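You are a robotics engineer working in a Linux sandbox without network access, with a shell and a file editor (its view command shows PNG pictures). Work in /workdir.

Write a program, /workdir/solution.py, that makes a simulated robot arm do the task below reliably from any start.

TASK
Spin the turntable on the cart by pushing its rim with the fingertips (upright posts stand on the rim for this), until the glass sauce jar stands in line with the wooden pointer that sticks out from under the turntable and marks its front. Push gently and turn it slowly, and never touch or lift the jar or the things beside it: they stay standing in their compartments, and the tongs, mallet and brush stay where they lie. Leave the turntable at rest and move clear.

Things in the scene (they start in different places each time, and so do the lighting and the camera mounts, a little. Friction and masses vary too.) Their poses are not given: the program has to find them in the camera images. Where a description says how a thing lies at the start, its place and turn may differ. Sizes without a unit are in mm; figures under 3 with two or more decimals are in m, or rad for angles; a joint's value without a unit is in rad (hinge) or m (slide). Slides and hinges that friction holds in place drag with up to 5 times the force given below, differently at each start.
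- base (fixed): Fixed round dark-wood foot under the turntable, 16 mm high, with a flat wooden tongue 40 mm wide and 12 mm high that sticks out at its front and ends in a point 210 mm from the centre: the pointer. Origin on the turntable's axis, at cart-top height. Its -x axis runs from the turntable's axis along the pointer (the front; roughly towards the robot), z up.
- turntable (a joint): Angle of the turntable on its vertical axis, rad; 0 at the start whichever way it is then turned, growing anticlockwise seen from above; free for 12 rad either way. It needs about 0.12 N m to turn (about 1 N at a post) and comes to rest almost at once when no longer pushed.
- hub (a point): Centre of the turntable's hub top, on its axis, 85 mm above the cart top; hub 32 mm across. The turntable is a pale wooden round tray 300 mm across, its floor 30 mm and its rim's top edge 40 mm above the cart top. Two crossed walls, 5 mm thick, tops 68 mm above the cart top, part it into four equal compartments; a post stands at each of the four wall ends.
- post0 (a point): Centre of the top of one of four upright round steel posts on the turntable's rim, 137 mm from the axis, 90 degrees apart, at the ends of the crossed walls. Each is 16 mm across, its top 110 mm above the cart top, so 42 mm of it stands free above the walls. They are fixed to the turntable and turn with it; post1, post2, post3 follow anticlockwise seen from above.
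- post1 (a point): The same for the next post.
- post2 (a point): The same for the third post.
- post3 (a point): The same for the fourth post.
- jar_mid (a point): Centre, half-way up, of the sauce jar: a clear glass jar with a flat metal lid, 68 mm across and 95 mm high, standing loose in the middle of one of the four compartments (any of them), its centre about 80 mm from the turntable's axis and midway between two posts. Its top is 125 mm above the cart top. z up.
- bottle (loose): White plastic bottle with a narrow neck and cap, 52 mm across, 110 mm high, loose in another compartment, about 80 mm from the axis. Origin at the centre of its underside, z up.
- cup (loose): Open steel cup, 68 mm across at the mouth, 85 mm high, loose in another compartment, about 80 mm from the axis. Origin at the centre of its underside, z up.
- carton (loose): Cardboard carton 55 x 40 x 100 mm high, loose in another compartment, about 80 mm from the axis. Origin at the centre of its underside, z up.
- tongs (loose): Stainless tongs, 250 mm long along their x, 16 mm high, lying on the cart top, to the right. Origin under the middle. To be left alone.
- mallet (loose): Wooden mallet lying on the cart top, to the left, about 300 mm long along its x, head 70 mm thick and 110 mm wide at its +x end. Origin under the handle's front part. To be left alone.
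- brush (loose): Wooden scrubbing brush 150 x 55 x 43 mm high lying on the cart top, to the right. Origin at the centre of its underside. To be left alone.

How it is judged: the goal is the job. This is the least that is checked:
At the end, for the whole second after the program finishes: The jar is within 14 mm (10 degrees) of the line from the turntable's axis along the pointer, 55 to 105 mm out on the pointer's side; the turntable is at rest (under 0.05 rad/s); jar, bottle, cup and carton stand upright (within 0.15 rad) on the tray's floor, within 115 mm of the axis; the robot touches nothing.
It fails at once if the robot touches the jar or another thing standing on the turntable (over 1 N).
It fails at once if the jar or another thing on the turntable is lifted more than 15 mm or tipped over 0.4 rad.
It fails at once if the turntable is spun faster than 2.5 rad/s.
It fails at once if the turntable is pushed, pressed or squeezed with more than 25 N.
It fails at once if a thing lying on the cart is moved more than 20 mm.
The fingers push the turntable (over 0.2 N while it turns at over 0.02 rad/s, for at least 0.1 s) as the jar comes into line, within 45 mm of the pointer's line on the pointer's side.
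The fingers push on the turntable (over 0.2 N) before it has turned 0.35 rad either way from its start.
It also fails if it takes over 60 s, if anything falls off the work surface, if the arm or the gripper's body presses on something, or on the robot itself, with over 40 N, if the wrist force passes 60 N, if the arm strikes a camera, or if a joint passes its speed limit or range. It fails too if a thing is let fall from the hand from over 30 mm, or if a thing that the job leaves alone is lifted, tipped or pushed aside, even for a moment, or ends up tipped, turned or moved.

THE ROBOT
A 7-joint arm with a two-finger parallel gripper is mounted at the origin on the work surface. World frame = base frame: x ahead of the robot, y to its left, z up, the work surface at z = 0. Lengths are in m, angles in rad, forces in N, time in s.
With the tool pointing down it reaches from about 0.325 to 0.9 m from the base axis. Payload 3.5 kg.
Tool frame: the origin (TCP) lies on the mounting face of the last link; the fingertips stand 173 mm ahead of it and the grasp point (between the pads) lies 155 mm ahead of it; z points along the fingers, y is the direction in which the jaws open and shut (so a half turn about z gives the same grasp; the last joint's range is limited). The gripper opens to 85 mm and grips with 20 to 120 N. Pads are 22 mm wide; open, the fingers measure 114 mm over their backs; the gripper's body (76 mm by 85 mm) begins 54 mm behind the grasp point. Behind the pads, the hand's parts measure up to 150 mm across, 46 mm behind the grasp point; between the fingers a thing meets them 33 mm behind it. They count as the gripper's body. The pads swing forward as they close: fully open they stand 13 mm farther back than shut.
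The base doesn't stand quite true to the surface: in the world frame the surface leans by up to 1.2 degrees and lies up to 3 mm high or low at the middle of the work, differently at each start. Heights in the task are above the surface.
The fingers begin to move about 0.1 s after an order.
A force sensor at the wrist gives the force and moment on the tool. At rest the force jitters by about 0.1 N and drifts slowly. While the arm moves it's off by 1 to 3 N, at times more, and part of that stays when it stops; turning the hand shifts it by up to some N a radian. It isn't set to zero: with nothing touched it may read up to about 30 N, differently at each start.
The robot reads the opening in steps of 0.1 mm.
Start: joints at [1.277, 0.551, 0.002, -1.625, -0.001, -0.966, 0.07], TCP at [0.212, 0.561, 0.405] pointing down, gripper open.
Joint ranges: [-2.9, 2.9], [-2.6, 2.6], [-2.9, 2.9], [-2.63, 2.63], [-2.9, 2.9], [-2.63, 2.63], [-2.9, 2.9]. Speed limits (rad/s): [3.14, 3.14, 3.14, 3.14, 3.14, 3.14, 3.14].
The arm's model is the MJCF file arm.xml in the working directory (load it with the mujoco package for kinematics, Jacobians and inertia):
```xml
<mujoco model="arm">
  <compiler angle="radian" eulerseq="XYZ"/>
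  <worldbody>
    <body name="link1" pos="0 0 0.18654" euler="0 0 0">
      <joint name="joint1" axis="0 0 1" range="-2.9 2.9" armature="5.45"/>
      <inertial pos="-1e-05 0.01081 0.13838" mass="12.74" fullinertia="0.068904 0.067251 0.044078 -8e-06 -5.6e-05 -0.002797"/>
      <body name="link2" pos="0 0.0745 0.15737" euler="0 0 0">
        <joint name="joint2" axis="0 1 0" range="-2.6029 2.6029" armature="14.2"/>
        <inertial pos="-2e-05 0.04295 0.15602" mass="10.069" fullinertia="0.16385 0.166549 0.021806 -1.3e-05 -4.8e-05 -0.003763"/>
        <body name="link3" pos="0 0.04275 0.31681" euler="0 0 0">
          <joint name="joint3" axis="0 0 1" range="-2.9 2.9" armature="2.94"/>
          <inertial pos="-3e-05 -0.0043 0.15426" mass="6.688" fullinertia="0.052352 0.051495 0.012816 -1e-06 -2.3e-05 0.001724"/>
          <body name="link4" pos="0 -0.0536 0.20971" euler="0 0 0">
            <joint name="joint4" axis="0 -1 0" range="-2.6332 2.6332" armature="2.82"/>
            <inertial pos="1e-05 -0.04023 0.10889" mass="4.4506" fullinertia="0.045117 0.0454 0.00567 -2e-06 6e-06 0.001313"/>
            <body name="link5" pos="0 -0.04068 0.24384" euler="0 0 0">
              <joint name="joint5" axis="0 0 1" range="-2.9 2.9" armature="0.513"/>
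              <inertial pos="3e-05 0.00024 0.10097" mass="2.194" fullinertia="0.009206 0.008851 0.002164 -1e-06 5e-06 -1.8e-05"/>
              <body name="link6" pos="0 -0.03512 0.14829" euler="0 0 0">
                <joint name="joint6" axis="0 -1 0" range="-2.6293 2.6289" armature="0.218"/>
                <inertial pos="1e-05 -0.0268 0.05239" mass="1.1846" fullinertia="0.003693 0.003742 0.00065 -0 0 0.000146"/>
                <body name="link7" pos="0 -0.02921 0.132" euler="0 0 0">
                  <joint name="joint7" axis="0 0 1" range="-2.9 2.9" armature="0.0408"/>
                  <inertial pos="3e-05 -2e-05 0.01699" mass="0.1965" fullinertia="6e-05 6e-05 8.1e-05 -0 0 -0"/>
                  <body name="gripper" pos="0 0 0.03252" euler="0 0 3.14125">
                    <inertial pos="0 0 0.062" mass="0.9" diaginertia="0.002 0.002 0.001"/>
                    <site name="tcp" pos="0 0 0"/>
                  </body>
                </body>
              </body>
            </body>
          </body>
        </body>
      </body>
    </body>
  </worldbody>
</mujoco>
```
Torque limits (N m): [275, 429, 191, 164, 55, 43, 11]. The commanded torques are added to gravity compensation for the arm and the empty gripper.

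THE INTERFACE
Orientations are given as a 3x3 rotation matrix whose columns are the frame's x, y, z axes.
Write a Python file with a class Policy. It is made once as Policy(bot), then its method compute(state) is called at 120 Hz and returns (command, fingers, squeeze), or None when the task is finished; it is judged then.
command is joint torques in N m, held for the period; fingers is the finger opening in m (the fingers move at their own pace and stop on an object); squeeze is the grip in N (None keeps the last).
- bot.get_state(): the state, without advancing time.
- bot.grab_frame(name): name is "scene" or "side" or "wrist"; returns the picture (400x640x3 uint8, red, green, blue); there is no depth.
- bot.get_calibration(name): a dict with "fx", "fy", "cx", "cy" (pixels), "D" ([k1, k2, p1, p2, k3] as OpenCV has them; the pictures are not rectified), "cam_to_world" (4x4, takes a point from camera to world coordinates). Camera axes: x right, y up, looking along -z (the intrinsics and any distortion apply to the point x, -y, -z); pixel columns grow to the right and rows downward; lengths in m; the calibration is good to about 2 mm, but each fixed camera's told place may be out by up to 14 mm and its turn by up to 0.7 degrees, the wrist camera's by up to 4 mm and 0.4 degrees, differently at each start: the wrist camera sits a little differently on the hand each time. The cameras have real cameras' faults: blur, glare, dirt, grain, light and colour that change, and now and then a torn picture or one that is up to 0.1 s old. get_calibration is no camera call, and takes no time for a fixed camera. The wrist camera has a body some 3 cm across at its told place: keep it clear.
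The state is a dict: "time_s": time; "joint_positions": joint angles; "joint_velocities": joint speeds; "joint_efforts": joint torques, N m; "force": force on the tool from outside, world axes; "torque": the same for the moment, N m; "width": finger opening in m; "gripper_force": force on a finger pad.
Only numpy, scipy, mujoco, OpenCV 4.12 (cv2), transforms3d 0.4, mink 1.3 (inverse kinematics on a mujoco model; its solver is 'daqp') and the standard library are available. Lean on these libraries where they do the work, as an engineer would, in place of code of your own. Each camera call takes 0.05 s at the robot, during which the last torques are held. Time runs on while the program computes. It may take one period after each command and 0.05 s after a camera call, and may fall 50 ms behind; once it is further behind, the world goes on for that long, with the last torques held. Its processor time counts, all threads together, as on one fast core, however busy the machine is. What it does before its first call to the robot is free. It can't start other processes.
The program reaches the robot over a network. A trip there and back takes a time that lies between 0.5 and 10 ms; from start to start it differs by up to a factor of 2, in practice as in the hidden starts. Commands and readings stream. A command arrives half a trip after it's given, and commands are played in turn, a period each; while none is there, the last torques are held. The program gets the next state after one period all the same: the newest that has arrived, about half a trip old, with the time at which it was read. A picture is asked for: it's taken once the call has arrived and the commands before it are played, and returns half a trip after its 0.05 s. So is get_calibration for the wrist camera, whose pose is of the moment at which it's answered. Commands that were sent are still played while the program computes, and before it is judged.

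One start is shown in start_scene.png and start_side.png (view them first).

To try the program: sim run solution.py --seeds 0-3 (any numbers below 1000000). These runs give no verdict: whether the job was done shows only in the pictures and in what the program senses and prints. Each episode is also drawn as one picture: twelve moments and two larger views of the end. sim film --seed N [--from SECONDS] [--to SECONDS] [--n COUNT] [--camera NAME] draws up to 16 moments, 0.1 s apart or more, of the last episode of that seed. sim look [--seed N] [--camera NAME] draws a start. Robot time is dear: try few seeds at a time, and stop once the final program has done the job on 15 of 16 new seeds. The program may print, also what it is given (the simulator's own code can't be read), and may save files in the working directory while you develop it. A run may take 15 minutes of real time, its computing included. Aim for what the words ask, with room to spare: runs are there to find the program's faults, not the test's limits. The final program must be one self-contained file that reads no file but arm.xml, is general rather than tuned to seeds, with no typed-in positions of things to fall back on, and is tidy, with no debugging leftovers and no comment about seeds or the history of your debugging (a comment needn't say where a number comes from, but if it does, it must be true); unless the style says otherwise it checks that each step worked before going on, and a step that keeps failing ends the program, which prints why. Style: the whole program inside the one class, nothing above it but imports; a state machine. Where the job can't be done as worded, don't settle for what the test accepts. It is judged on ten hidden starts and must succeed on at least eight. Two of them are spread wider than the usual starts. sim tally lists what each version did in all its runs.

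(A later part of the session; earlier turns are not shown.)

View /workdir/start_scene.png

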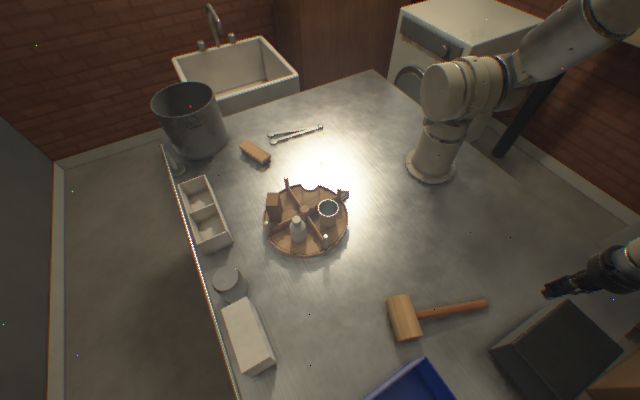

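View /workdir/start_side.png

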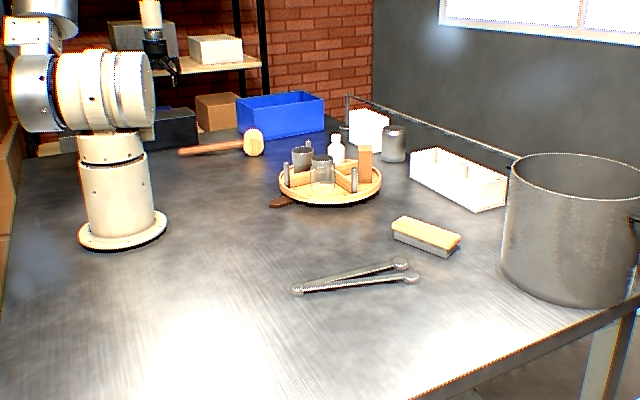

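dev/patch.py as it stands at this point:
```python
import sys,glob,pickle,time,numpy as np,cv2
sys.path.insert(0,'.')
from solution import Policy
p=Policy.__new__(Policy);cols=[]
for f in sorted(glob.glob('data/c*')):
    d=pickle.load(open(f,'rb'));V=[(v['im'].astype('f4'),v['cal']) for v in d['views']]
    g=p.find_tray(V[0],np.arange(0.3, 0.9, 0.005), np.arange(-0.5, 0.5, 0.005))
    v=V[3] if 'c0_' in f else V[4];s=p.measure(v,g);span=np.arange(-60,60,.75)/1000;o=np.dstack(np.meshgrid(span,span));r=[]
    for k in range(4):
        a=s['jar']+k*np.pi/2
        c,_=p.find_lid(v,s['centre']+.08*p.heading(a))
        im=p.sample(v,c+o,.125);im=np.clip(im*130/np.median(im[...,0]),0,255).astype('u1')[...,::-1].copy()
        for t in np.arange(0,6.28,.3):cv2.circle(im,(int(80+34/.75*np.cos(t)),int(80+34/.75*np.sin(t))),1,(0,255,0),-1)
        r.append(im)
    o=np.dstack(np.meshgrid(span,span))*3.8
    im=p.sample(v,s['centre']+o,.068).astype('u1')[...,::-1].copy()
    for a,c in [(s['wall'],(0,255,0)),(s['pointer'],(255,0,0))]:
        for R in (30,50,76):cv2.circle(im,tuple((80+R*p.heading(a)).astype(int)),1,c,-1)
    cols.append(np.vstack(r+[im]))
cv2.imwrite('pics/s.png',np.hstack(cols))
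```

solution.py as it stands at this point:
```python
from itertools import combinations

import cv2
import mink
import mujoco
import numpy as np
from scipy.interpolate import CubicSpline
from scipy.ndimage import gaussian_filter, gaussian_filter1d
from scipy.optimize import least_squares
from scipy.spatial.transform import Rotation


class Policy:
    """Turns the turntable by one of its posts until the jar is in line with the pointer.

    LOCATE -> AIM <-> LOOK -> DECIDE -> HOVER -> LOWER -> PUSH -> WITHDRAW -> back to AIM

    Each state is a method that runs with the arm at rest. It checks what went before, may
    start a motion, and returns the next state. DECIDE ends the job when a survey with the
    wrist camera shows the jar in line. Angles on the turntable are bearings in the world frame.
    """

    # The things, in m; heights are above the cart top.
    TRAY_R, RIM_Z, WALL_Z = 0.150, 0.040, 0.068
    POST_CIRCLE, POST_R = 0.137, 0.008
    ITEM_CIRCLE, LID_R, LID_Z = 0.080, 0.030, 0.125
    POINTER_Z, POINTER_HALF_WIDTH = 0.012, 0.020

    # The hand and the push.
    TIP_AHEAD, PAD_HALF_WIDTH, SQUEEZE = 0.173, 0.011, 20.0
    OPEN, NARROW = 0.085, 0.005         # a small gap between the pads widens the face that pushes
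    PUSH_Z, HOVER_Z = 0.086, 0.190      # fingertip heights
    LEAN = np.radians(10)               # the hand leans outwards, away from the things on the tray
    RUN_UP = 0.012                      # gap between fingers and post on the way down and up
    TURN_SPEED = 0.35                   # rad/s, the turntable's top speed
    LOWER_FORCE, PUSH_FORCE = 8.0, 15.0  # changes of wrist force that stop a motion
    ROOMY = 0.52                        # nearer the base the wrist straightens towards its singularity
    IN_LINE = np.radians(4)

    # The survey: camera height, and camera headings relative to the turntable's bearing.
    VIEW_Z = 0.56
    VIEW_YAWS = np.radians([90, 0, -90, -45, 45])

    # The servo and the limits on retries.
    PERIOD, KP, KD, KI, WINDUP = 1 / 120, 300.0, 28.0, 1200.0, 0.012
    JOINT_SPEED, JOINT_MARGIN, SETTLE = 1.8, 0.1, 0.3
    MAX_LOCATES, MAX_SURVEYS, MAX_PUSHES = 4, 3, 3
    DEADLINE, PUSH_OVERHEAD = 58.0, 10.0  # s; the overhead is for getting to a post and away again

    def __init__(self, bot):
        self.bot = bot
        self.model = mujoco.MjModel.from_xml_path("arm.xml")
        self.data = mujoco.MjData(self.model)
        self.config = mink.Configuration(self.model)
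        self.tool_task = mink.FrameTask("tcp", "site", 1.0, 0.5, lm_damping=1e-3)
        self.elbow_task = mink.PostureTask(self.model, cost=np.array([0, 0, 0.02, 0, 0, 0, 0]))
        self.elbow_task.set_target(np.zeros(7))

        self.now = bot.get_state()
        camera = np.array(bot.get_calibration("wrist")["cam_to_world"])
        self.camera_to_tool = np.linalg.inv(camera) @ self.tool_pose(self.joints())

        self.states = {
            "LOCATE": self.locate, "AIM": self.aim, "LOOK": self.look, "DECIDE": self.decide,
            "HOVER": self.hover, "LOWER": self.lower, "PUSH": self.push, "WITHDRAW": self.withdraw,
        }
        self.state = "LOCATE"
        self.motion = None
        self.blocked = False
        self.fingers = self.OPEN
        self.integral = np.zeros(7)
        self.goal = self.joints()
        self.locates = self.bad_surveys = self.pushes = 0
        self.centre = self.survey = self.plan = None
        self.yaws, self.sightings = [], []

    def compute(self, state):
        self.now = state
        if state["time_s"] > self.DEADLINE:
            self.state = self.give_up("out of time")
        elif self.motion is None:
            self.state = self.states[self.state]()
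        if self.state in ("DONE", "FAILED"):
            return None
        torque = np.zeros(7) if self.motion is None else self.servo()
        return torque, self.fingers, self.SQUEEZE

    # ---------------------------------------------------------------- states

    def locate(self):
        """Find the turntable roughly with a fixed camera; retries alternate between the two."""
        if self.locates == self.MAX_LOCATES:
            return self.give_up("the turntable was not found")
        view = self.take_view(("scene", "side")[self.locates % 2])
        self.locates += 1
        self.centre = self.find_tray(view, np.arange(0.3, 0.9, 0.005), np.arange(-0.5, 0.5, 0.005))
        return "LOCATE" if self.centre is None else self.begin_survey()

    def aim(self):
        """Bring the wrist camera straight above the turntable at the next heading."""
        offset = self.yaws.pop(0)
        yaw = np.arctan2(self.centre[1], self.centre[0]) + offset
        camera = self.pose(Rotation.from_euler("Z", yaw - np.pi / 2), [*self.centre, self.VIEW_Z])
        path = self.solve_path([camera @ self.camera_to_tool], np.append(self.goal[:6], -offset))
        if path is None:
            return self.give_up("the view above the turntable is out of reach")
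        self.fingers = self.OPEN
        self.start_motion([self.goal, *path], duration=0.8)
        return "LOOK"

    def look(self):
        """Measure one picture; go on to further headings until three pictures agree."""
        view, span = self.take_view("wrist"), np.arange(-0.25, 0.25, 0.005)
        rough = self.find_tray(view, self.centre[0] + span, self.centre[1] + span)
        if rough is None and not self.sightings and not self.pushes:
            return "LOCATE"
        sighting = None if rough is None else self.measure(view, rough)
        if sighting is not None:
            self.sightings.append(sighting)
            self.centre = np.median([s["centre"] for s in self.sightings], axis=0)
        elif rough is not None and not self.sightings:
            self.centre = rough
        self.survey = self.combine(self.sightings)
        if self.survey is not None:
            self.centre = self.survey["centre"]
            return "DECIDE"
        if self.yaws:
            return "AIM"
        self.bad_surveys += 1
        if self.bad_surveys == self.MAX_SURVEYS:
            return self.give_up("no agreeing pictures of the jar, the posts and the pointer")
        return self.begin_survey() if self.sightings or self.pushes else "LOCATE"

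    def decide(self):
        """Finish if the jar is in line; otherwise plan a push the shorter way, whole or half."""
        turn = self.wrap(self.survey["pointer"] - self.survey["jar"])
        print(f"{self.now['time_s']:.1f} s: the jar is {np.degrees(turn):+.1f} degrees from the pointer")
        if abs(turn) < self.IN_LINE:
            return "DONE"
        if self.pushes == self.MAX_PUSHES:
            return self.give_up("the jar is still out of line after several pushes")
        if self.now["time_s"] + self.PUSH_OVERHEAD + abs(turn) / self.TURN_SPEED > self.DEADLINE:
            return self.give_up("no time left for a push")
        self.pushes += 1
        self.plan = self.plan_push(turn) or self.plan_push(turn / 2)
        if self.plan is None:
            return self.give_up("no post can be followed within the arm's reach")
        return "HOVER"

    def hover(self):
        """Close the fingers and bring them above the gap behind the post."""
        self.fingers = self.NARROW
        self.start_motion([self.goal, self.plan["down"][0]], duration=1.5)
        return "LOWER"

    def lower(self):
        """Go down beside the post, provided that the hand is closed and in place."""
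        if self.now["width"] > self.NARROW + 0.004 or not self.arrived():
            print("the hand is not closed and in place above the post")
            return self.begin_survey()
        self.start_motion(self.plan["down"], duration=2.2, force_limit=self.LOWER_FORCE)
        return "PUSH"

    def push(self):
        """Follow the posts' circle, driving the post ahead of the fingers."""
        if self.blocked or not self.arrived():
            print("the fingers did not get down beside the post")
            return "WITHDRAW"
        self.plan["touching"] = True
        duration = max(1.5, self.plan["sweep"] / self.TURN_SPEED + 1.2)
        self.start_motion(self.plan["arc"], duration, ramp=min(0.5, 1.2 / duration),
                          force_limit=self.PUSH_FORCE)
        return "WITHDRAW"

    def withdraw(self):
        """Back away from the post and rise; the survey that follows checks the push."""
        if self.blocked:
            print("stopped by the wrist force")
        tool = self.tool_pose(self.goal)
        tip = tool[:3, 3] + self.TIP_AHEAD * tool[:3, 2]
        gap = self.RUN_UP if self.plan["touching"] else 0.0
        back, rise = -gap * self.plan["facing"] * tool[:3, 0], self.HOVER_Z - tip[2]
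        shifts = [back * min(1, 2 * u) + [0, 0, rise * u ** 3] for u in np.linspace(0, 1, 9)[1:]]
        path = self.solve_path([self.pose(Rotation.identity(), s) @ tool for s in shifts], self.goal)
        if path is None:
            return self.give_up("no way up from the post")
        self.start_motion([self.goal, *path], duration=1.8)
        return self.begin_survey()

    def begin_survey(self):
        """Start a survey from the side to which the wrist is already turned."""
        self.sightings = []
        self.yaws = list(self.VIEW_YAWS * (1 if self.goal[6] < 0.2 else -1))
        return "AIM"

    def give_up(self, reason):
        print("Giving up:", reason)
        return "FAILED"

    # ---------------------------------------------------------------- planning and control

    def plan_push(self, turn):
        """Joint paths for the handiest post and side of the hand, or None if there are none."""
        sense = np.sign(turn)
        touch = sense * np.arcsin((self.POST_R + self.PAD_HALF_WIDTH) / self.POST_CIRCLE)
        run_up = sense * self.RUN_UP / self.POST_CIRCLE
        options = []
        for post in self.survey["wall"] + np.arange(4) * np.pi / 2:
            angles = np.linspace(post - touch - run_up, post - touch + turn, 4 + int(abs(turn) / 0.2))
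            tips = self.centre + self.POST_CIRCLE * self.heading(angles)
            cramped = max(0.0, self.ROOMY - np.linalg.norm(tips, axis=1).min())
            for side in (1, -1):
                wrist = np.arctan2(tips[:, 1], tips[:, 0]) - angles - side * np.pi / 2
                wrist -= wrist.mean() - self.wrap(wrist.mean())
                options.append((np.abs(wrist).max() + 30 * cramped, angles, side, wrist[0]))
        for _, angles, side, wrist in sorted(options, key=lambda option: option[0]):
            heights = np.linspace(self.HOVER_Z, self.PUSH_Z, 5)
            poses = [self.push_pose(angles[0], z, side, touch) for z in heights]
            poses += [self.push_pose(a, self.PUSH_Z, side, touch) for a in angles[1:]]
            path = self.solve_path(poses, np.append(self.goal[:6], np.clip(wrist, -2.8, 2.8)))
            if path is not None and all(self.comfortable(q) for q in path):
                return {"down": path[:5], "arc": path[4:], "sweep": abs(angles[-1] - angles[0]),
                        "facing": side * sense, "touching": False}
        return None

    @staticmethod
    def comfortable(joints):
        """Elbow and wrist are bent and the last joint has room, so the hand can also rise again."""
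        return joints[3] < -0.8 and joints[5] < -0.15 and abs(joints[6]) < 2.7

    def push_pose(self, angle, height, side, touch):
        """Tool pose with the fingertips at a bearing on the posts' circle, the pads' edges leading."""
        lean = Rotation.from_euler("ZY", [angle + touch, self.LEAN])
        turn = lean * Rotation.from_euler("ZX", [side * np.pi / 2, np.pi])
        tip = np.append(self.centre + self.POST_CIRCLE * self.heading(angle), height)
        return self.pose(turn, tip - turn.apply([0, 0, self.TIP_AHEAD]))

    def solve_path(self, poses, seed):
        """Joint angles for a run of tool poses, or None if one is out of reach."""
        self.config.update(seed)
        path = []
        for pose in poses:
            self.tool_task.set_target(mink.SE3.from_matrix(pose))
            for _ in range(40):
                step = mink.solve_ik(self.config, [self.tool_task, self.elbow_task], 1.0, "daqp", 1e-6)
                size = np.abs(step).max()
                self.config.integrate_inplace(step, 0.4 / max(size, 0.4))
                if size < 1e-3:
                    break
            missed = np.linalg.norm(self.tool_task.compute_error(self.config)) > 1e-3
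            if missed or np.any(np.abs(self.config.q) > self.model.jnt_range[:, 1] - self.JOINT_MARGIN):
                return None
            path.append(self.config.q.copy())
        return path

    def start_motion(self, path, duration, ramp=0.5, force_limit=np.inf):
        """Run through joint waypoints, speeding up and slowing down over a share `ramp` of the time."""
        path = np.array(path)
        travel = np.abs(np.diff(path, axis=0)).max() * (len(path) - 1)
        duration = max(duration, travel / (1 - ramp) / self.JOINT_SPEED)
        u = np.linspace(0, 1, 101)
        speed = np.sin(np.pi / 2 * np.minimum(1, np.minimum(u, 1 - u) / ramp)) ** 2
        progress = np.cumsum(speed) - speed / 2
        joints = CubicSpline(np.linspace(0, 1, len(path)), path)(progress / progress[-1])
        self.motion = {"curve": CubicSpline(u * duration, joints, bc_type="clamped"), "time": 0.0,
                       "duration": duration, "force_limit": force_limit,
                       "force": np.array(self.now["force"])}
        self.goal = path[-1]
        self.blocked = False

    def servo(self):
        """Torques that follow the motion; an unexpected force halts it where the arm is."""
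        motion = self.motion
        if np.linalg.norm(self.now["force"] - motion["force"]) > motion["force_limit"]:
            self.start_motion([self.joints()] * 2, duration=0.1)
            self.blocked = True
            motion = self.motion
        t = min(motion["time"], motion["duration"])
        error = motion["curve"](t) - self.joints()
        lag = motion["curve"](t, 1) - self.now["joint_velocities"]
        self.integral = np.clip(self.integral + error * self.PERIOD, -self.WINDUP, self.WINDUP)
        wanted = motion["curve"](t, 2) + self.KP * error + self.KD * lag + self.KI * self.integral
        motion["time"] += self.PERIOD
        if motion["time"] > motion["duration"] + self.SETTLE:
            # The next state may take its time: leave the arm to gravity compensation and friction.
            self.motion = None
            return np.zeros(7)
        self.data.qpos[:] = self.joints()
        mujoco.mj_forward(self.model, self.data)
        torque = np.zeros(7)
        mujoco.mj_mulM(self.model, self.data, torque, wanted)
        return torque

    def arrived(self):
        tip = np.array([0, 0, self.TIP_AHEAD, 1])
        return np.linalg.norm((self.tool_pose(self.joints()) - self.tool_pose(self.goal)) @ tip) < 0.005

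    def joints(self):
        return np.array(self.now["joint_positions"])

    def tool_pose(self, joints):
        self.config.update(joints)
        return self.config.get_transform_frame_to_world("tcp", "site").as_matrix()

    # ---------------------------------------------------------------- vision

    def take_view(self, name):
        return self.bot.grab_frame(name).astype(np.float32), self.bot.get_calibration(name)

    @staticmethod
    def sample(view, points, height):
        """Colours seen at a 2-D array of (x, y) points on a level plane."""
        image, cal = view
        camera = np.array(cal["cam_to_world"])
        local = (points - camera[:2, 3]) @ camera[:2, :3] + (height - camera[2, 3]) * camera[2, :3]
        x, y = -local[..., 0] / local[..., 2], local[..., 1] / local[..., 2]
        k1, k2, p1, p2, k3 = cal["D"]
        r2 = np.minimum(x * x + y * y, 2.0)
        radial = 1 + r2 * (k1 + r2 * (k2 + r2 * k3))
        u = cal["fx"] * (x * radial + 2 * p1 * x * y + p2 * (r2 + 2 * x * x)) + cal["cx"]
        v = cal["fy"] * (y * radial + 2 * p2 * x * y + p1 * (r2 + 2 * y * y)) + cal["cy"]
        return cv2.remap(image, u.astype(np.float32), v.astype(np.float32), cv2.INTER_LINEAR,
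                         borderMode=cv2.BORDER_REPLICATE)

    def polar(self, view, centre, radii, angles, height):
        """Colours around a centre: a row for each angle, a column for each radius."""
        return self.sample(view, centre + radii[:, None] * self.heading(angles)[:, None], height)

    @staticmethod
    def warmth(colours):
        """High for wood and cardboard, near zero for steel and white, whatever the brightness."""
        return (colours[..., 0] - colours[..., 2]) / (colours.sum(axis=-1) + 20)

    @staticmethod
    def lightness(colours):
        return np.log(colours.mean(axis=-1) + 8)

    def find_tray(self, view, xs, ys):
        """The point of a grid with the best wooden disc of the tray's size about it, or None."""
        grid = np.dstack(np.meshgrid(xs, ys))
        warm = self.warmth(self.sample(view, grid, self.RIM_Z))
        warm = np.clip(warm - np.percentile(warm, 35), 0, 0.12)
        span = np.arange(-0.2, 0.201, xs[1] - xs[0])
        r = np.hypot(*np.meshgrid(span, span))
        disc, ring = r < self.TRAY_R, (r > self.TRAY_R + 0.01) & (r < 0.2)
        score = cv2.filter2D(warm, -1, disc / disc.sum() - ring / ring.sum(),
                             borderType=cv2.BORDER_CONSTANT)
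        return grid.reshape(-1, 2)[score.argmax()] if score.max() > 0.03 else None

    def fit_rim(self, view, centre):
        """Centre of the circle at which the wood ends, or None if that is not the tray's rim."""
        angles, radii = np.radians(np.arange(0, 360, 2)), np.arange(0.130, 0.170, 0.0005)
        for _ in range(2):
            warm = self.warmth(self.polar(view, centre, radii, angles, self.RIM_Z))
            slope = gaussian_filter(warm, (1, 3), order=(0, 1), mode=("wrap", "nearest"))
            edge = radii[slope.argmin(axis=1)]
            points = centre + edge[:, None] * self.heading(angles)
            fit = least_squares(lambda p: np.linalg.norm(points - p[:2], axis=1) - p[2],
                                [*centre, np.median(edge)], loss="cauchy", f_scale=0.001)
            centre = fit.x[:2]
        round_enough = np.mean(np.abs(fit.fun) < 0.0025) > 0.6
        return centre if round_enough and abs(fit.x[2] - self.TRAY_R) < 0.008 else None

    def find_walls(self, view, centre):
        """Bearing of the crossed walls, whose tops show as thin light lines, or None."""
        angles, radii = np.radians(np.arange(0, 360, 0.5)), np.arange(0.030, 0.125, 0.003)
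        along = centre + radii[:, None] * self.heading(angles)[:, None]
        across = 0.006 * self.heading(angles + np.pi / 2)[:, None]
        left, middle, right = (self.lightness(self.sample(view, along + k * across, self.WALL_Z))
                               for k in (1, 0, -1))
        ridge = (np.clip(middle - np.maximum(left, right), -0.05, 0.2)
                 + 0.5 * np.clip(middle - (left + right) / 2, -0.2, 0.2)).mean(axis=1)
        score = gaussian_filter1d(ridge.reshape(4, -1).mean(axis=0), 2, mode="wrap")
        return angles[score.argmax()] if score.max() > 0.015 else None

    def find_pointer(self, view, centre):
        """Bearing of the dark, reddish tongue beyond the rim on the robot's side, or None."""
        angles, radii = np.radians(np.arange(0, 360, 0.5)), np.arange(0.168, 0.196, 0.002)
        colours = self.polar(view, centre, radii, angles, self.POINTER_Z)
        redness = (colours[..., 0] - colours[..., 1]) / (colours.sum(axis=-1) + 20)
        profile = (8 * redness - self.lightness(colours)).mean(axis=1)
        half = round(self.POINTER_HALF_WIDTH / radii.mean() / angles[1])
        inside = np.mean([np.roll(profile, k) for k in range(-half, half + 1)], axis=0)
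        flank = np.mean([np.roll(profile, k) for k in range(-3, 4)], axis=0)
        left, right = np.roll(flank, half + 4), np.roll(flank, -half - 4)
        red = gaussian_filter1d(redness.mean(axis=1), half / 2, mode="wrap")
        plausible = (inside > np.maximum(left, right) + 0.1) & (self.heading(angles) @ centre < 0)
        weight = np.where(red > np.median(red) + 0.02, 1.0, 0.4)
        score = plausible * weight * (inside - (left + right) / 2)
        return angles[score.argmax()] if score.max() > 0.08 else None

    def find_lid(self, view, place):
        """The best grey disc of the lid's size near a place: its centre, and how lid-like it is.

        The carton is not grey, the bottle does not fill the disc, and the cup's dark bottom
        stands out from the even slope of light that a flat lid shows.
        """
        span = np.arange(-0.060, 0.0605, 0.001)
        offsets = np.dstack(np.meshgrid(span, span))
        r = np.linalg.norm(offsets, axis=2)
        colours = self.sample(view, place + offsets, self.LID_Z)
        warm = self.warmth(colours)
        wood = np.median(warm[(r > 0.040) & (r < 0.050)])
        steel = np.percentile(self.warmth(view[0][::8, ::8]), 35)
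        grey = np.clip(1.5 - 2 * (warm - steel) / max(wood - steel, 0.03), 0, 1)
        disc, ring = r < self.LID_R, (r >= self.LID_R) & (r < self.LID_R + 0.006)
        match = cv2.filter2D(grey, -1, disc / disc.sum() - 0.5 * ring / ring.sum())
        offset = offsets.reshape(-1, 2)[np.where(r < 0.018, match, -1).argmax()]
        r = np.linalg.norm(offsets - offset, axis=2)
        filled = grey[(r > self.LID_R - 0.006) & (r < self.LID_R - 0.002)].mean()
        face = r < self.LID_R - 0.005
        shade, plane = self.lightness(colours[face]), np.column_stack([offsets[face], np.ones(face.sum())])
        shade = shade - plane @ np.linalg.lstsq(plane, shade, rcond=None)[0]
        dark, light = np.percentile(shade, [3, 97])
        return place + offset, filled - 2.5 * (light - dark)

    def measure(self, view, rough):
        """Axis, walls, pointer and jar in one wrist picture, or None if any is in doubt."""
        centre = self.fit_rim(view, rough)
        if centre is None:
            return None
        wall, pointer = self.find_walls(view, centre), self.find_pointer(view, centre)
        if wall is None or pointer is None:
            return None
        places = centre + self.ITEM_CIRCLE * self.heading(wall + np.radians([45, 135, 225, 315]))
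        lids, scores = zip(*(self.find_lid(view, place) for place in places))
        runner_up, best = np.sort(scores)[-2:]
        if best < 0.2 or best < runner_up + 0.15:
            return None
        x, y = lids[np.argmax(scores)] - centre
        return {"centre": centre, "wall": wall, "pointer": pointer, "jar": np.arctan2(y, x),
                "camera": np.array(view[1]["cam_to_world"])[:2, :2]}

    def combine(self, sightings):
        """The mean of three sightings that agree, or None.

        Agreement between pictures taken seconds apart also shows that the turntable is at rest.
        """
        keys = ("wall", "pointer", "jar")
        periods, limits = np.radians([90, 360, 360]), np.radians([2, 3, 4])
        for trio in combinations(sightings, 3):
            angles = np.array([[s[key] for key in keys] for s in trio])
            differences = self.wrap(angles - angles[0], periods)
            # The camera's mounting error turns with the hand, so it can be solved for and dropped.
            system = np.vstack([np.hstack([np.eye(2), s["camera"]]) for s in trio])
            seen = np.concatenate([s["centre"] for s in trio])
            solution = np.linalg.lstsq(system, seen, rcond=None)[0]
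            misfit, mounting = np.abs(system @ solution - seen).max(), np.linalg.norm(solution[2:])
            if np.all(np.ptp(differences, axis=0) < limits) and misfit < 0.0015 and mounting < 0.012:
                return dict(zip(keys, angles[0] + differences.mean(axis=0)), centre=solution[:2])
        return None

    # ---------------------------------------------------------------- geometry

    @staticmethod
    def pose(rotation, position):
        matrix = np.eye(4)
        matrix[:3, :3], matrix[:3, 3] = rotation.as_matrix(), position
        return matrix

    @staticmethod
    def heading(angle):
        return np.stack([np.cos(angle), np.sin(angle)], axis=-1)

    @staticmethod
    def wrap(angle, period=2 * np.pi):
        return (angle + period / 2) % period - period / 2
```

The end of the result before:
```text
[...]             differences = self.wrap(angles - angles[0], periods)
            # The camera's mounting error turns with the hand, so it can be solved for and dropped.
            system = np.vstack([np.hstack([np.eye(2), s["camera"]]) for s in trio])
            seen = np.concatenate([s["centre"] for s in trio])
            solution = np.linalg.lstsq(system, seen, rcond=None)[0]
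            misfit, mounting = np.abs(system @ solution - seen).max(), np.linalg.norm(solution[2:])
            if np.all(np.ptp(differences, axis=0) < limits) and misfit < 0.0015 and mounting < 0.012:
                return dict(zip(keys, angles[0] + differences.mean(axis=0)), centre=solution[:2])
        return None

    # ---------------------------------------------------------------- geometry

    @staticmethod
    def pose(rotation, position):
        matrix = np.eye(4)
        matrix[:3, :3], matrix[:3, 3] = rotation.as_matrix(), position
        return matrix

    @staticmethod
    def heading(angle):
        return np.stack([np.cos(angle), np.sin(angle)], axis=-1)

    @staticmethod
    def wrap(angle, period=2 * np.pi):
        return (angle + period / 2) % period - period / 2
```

```bash
cd /workdir; python - <<'E'
s=open('solution.py').read()
def R(a,b):
    global s
    assert s.count(a)==1,a
    s=s.replace(a,b)
R("joints[3] < -0.8","joints[3] < -0.65")
R("view, np.arange(0.3, 0.9, 0.005), np.arange(-0.5, 0.5, 0.005))","view, self.SEARCH_X, self.SEARCH_Y)")
R("    # The survey: camera","    # The area ahead of the arm that is searched for the turntable.\n    SEARCH_X, SEARCH_Y = np.arange(0.3, 0.9, 0.005), np.arange(-0.5, 0.5, 0.005)\n\n    # The survey: camera")
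open('solution.py','w').write(s)
E
python dev/plan.py | tail -12; sim run solution.py --seeds 100-107
```

```text
plan [0.67600223 0.19252271] 3.013973045327825 True
plan [ 0.67620807 -0.0399128 ] -3.0502248890798143 True
plan [0.66066316 0.2477219 ] -2.3727346827452918 True
plan [0.65964976 0.14148261] -3.1175853829079725 True
plan [ 0.65947086 -0.27252123] 2.3405156232524797 True
plan [ 0.67125451 -0.260874  ] 2.0907992468525523 True
plan [0.6792091  0.08631902] -2.970763386433591 True
plan [ 0.67957484 -0.23588897] 2.4786594540078477 True
plan [ 0.66843657 -0.17762195] 2.8103325266422 True
plan [0.66537779 0.20179836] 3.0462943507238878 True
plan [ 0.66117887 -0.2140891 ] 2.5666515199801143 True
16 [0.19  0.201 1.799 0.301 0.005 0.025] [0.19  0.392 1.799 0.321 0.056 0.46 ]
seed 100: ran (25.69 s)
  peaks (forces smoothed over 0.04 s; joint_speed as a share of its limit): {'wrist_N': 3.4, 'joint_speed': 0.57}
  printed:
    7.4 s: the jar is +28.2 degrees from the pointer
    24.4 s: the jar is +0.7 degrees from the pointer
seed 101: ran (26.32 s)
  peaks (forces smoothed over 0.04 s; joint_speed as a share of its limit): {'wrist_N': 5.35, 'joint_speed': 0.58}
  printed:
    7.4 s: the jar is +46.4 degrees from the pointer
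    25.0 s: the jar is -0.3 degrees from the pointer
seed 102: ran (29.85 s)
  peaks (forces smoothed over 0.04 s; joint_speed as a share of its limit): {'wrist_N': 4.73, 'joint_speed': 0.57}
  printed:
    7.4 s: the jar is -137.0 degrees from the pointer
    28.5 s: the jar is -2.5 degrees from the pointer
seed 103: ran (28.31 s)
  peaks (forces smoothed over 0.04 s; joint_speed as a share of its limit): {'wrist_N': 5.43, 'joint_speed': 0.57}
  printed:
    7.4 s: the jar is -51.5 degrees from the pointer
    27.0 s: the jar is -0.6 degrees from the pointer
seed 104: ran (31.32 s)
  peaks (forces smoothed over 0.04 s; joint_speed as a share of its limit): {'wrist_N': 2.66, 'joint_speed': 0.57}
  printed:
    7.4 s: the jar is +138.8 degrees from the pointer
    30.0 s: the jar is -2.9 degrees from the pointer
seed 105: ran (25.2 s)
  peaks (forces smoothed over 0.04 s; joint_speed as a share of its limit): {'wrist_N': 2.69, 'joint_speed': 0.58}
  printed:
    7.4 s: the jar is -44.5 degrees from the pointer
    23.9 s: the jar is -0.1 degrees from the pointer
seed 106: ran (26.67 s)
  peaks (forces smoothed over 0.04 s; joint_speed as a share of its limit): {'wrist_N': 4.59, 'joint_speed': 0.57}
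  printed:
    7.4 s: the jar is -33.6 degrees from the pointer
    25.4 s: the jar is -1.5 degrees from the pointer
seed 107: ran (26.1 s)
  peaks (forces smoothed over 0.04 s; joint_speed as a share of its limit): {'wrist_N': 2.82, 'joint_speed': 0.57}
  printed:
    7.4 s: the jar is +29.1 degrees from the pointer
    24.8 s: the jar is +0.0 degrees from the pointer
seed 100 drawn, picture: /workdir/pics/film_26_100.png
seed 101 drawn, picture: /workdir/pics/film_26_101.png
seed 102 drawn, picture: /workdir/pics/film_26_102.png
seed 103 drawn, picture: /workdir/pics/film_26_103.png
seed 104 drawn, picture: /workdir/pics/film_26_104.png
seed 105 drawn, picture: /workdir/pics/film_26_105.png
seed 106 drawn, picture: /workdir/pics/film_26_106.png
seed 107 drawn, picture: /workdir/pics/film_26_107.png
8 run
```

```bash
cd /workdir; cat > dev/ends.py <<'E'
import sys,cv2,numpy as np
t=[]
for f in sys.argv[1:]:
    i=cv2.imread(f);t.append(np.hstack([i[675:1125,60:540],cv2.resize(i[:225,:300],(300,225)).repeat(1,0).tolist() and np.vstack([i[:225,:300],i[450:675,900:]])]))
cv2.imwrite('pics/s.png',np.vstack([np.hstack(t[k:k+2]) for k in range(0,len(t),2)]))
E
python dev/ends.py pics/film_26_10?.png
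```

View /workdir/pics/s.png

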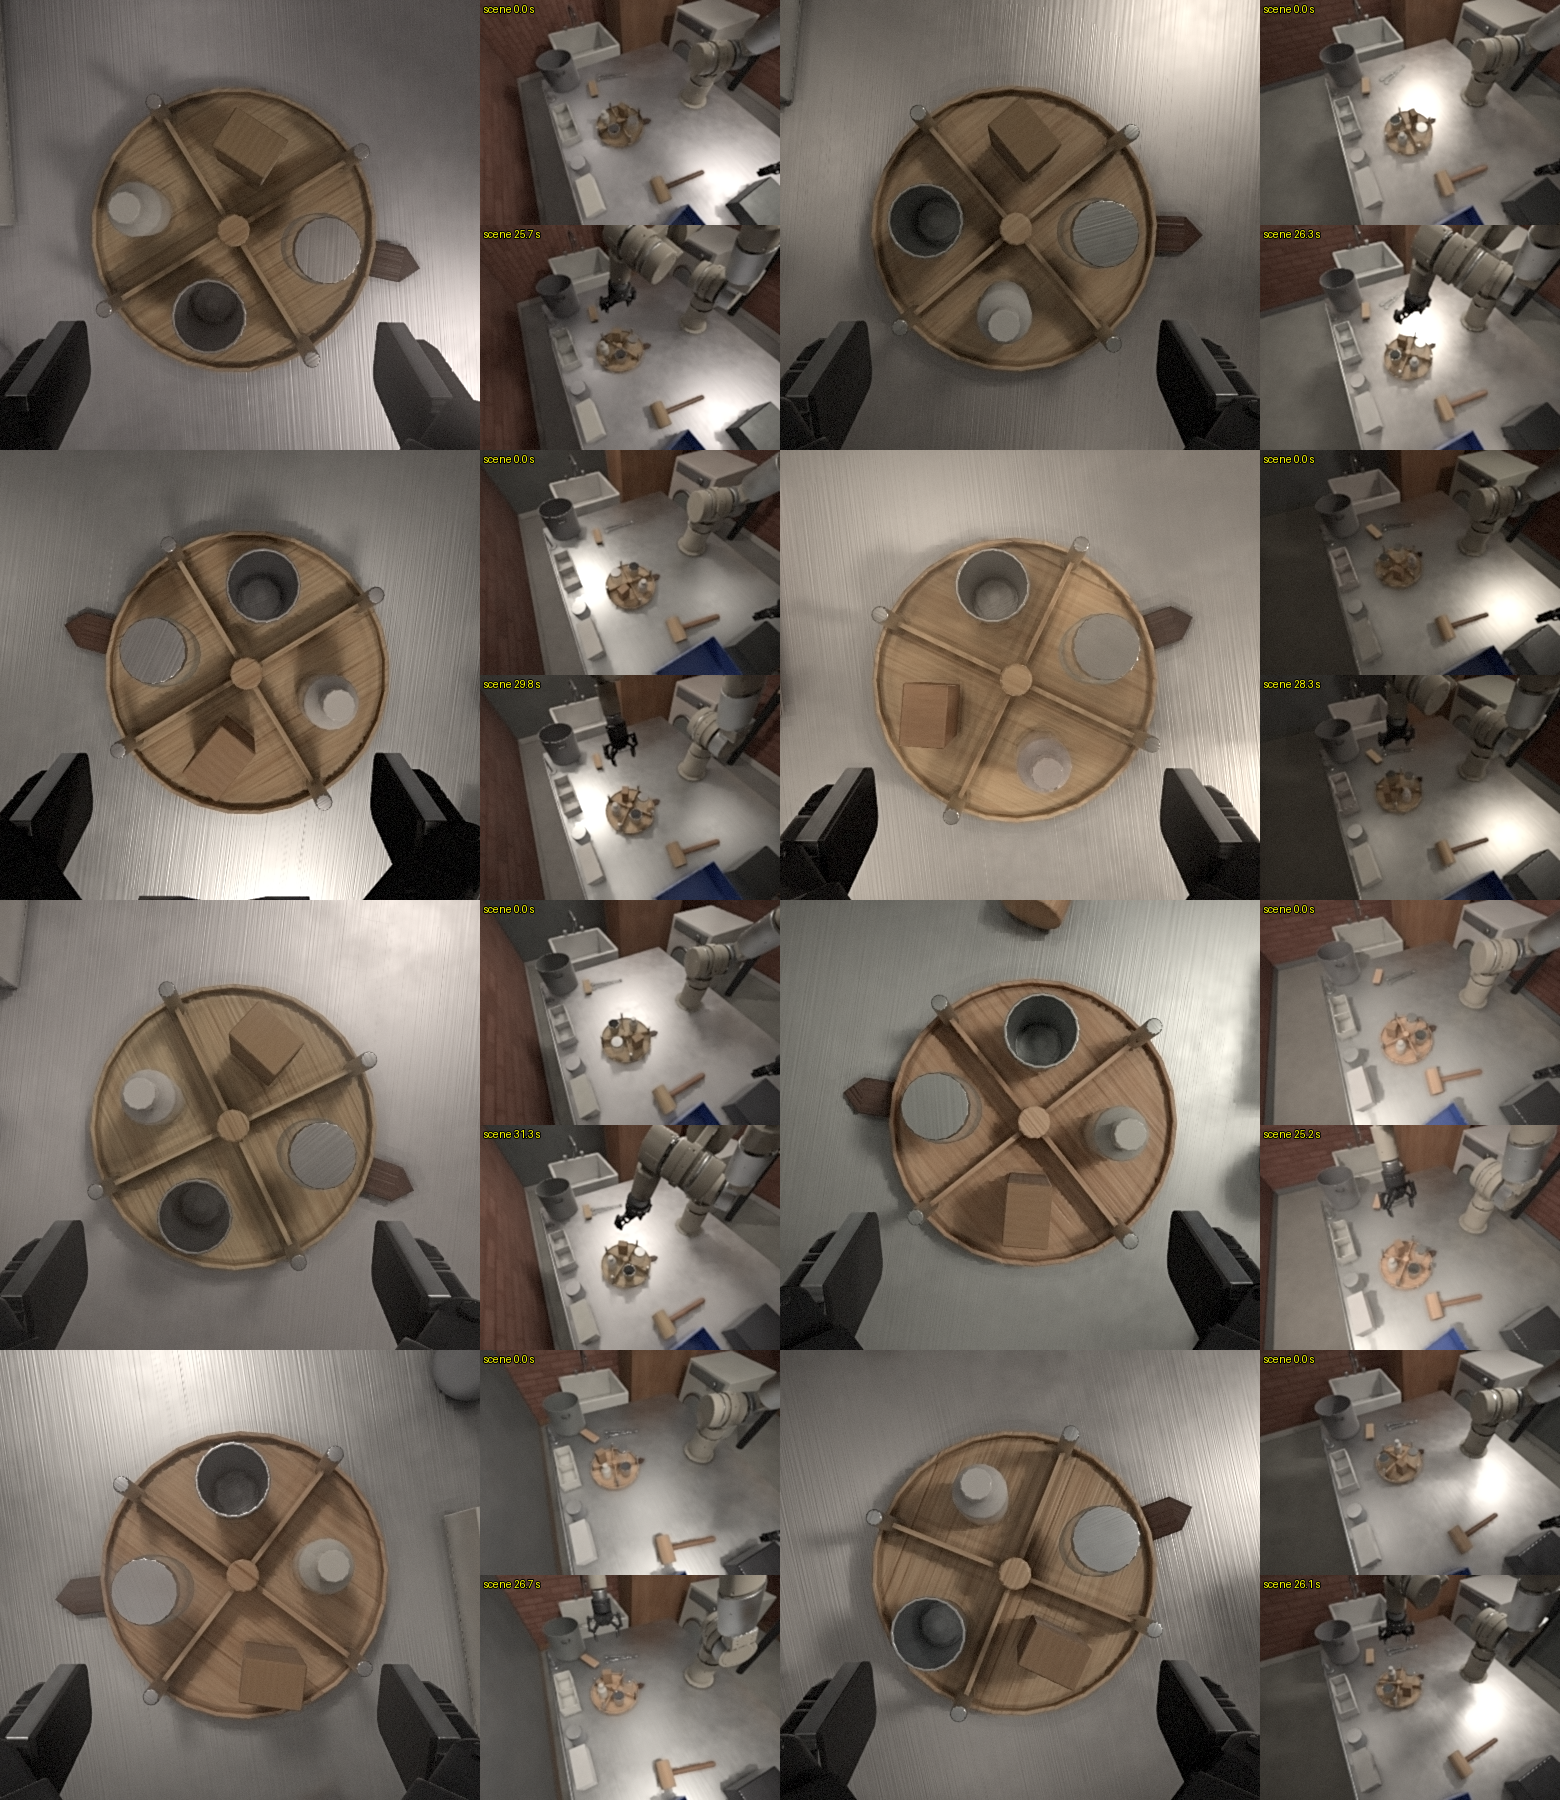

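```bash
cd /workdir; sim run solution.py --seeds 108-115 | grep -v drawn; python dev/ends.py $(ls pics/film_*_10[89].png pics/film_*_11[0-5].png); sim tally
```

View /workdir/pics/s.png

```text
seed 108: ran (25.77 s)
  peaks (forces smoothed over 0.04 s; joint_speed as a share of its limit): {'wrist_N': 4.83, 'joint_speed': 0.58}
  printed:
    7.5 s: the jar is +27.2 degrees from the pointer
    24.5 s: the jar is +0.6 degrees from the pointer
seed 109: ran (26.24 s)
  peaks (forces smoothed over 0.04 s; joint_speed as a share of its limit): {'wrist_N': 3.94, 'joint_speed': 0.57}
  printed:
    7.4 s: the jar is +43.4 degrees from the pointer
    24.9 s: the jar is +2.4 degrees from the pointer
seed 110: ran (34.01 s)
  peaks (forces smoothed over 0.04 s; joint_speed as a share of its limit): {'wrist_N': 5.68, 'joint_speed': 0.57}
  printed:
    7.4 s: the jar is -140.9 degrees from the pointer
    32.7 s: the jar is -3.0 degrees from the pointer
seed 111: ran (24.68 s)
  peaks (forces smoothed over 0.04 s; joint_speed as a share of its limit): {'wrist_N': 2.94, 'joint_speed': 0.58}
  printed:
    7.4 s: the jar is +24.6 degrees from the pointer
    23.4 s: the jar is +0.3 degrees from the pointer
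seed 112: ran (29.0 s)
  peaks (forces smoothed over 0.04 s; joint_speed as a share of its limit): {'wrist_N': 4.0, 'joint_speed': 0.57}
  printed:
    7.4 s: the jar is -122.1 degrees from the pointer
    27.7 s: the jar is +1.1 degrees from the pointer
seed 113: ran (30.37 s)
  peaks (forces smoothed over 0.04 s; joint_speed as a share of its limit): {'wrist_N': 1.96, 'joint_speed': 0.58}
  printed:
    11.5 s: the jar is -31.7 degrees from the pointer
    29.1 s: the jar is -1.0 degrees from the pointer
seed 114: ran (26.51 s)
  peaks (forces smoothed over 0.04 s; joint_speed as a share of its limit): {'wrist_N': 2.72, 'joint_speed': 0.57}
  printed:
    7.4 s: the jar is +45.9 degrees from the pointer
    25.2 s: the jar is +1.2 degrees from the pointer
seed 115: ran (29.83 s)
  peaks (forces smoothed over 0.04 s; joint_speed as a share of its limit): {'wrist_N': 3.97, 'joint_speed': 0.57}
  printed:
    7.4 s: the jar is -131.8 degrees from the pointer
    28.5 s: the jar is +2.9 degrees from the pointer
8 run
version 1, dev/probe.py: 1 runs, on seeds 1; peak wrist force 0 N, highest fall 0 mm, largest shift of a thing to be left alone 0 mm
version 2, dev/collect.py: 1 runs, on seeds 0; peak wrist force 4 N, highest fall 0 mm, largest shift of a thing to be left alone 0 mm
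version 3, dev/collect.py: 10 runs, on seeds 1-10; peak wrist force 3 N, highest fall 0 mm, largest shift of a thing to be left alone 0 mm
version 4, dev/trace.py: 2 runs, on seeds 2-3; peak wrist force 4 N, highest fall 0 mm, largest shift of a thing to be left alone 0 mm
version 5, dev/trace.py: 4 runs, on seeds 0,5,7,10; peak wrist force 4 N, highest fall 0 mm, largest shift of a thing to be left alone 0 mm
version 6, solution.py as it stands: 16 runs, on seeds 100-115; peak wrist force 6 N, highest fall 0 mm, largest shift of a thing to be left alone 0 mm
```

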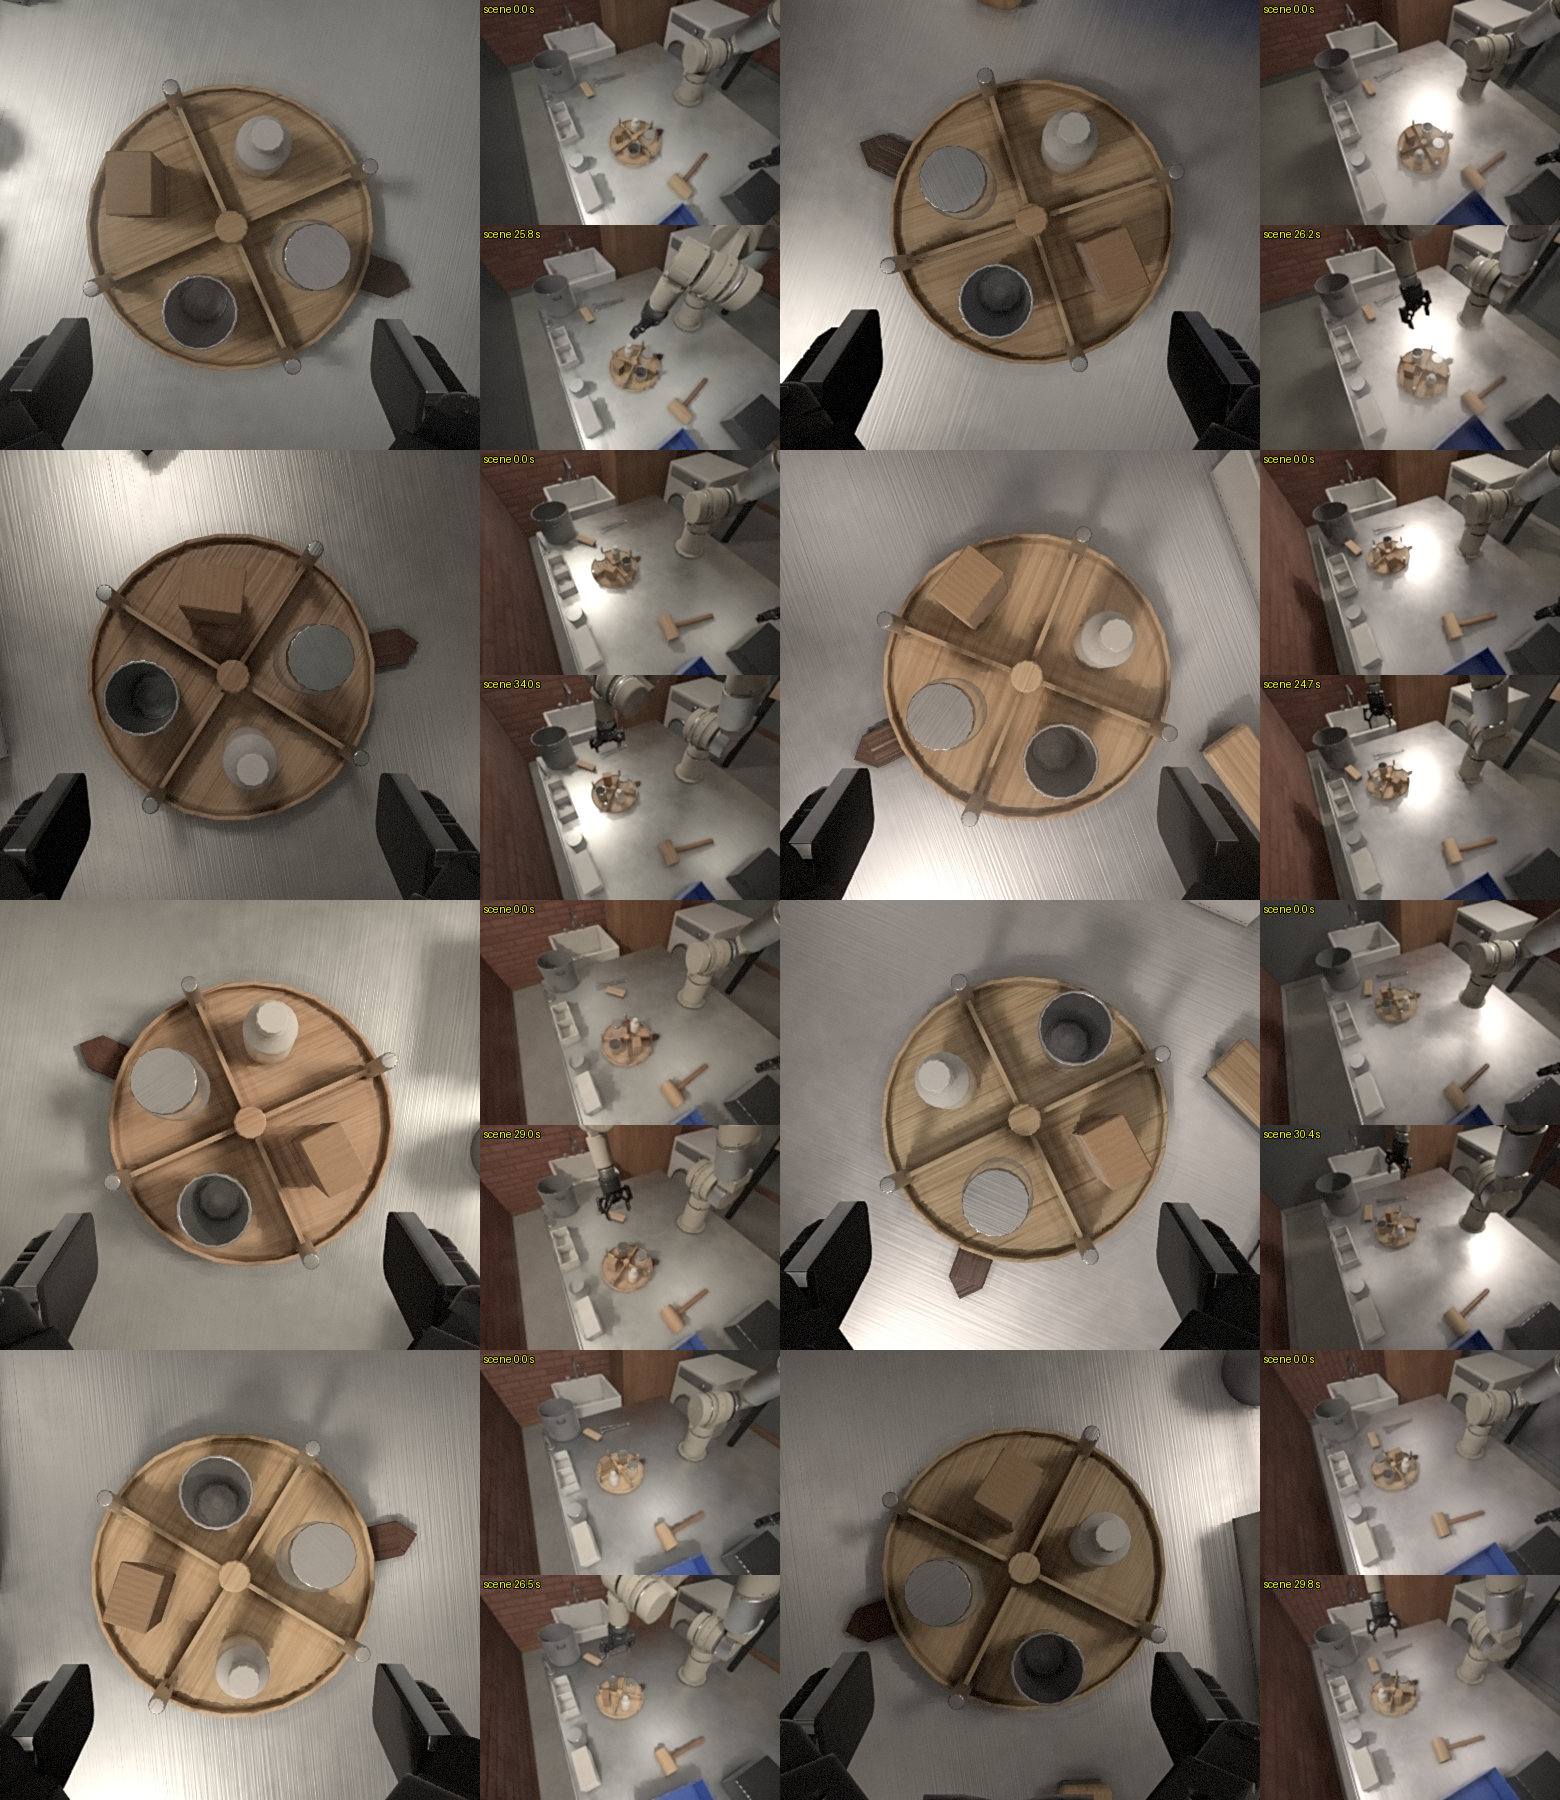

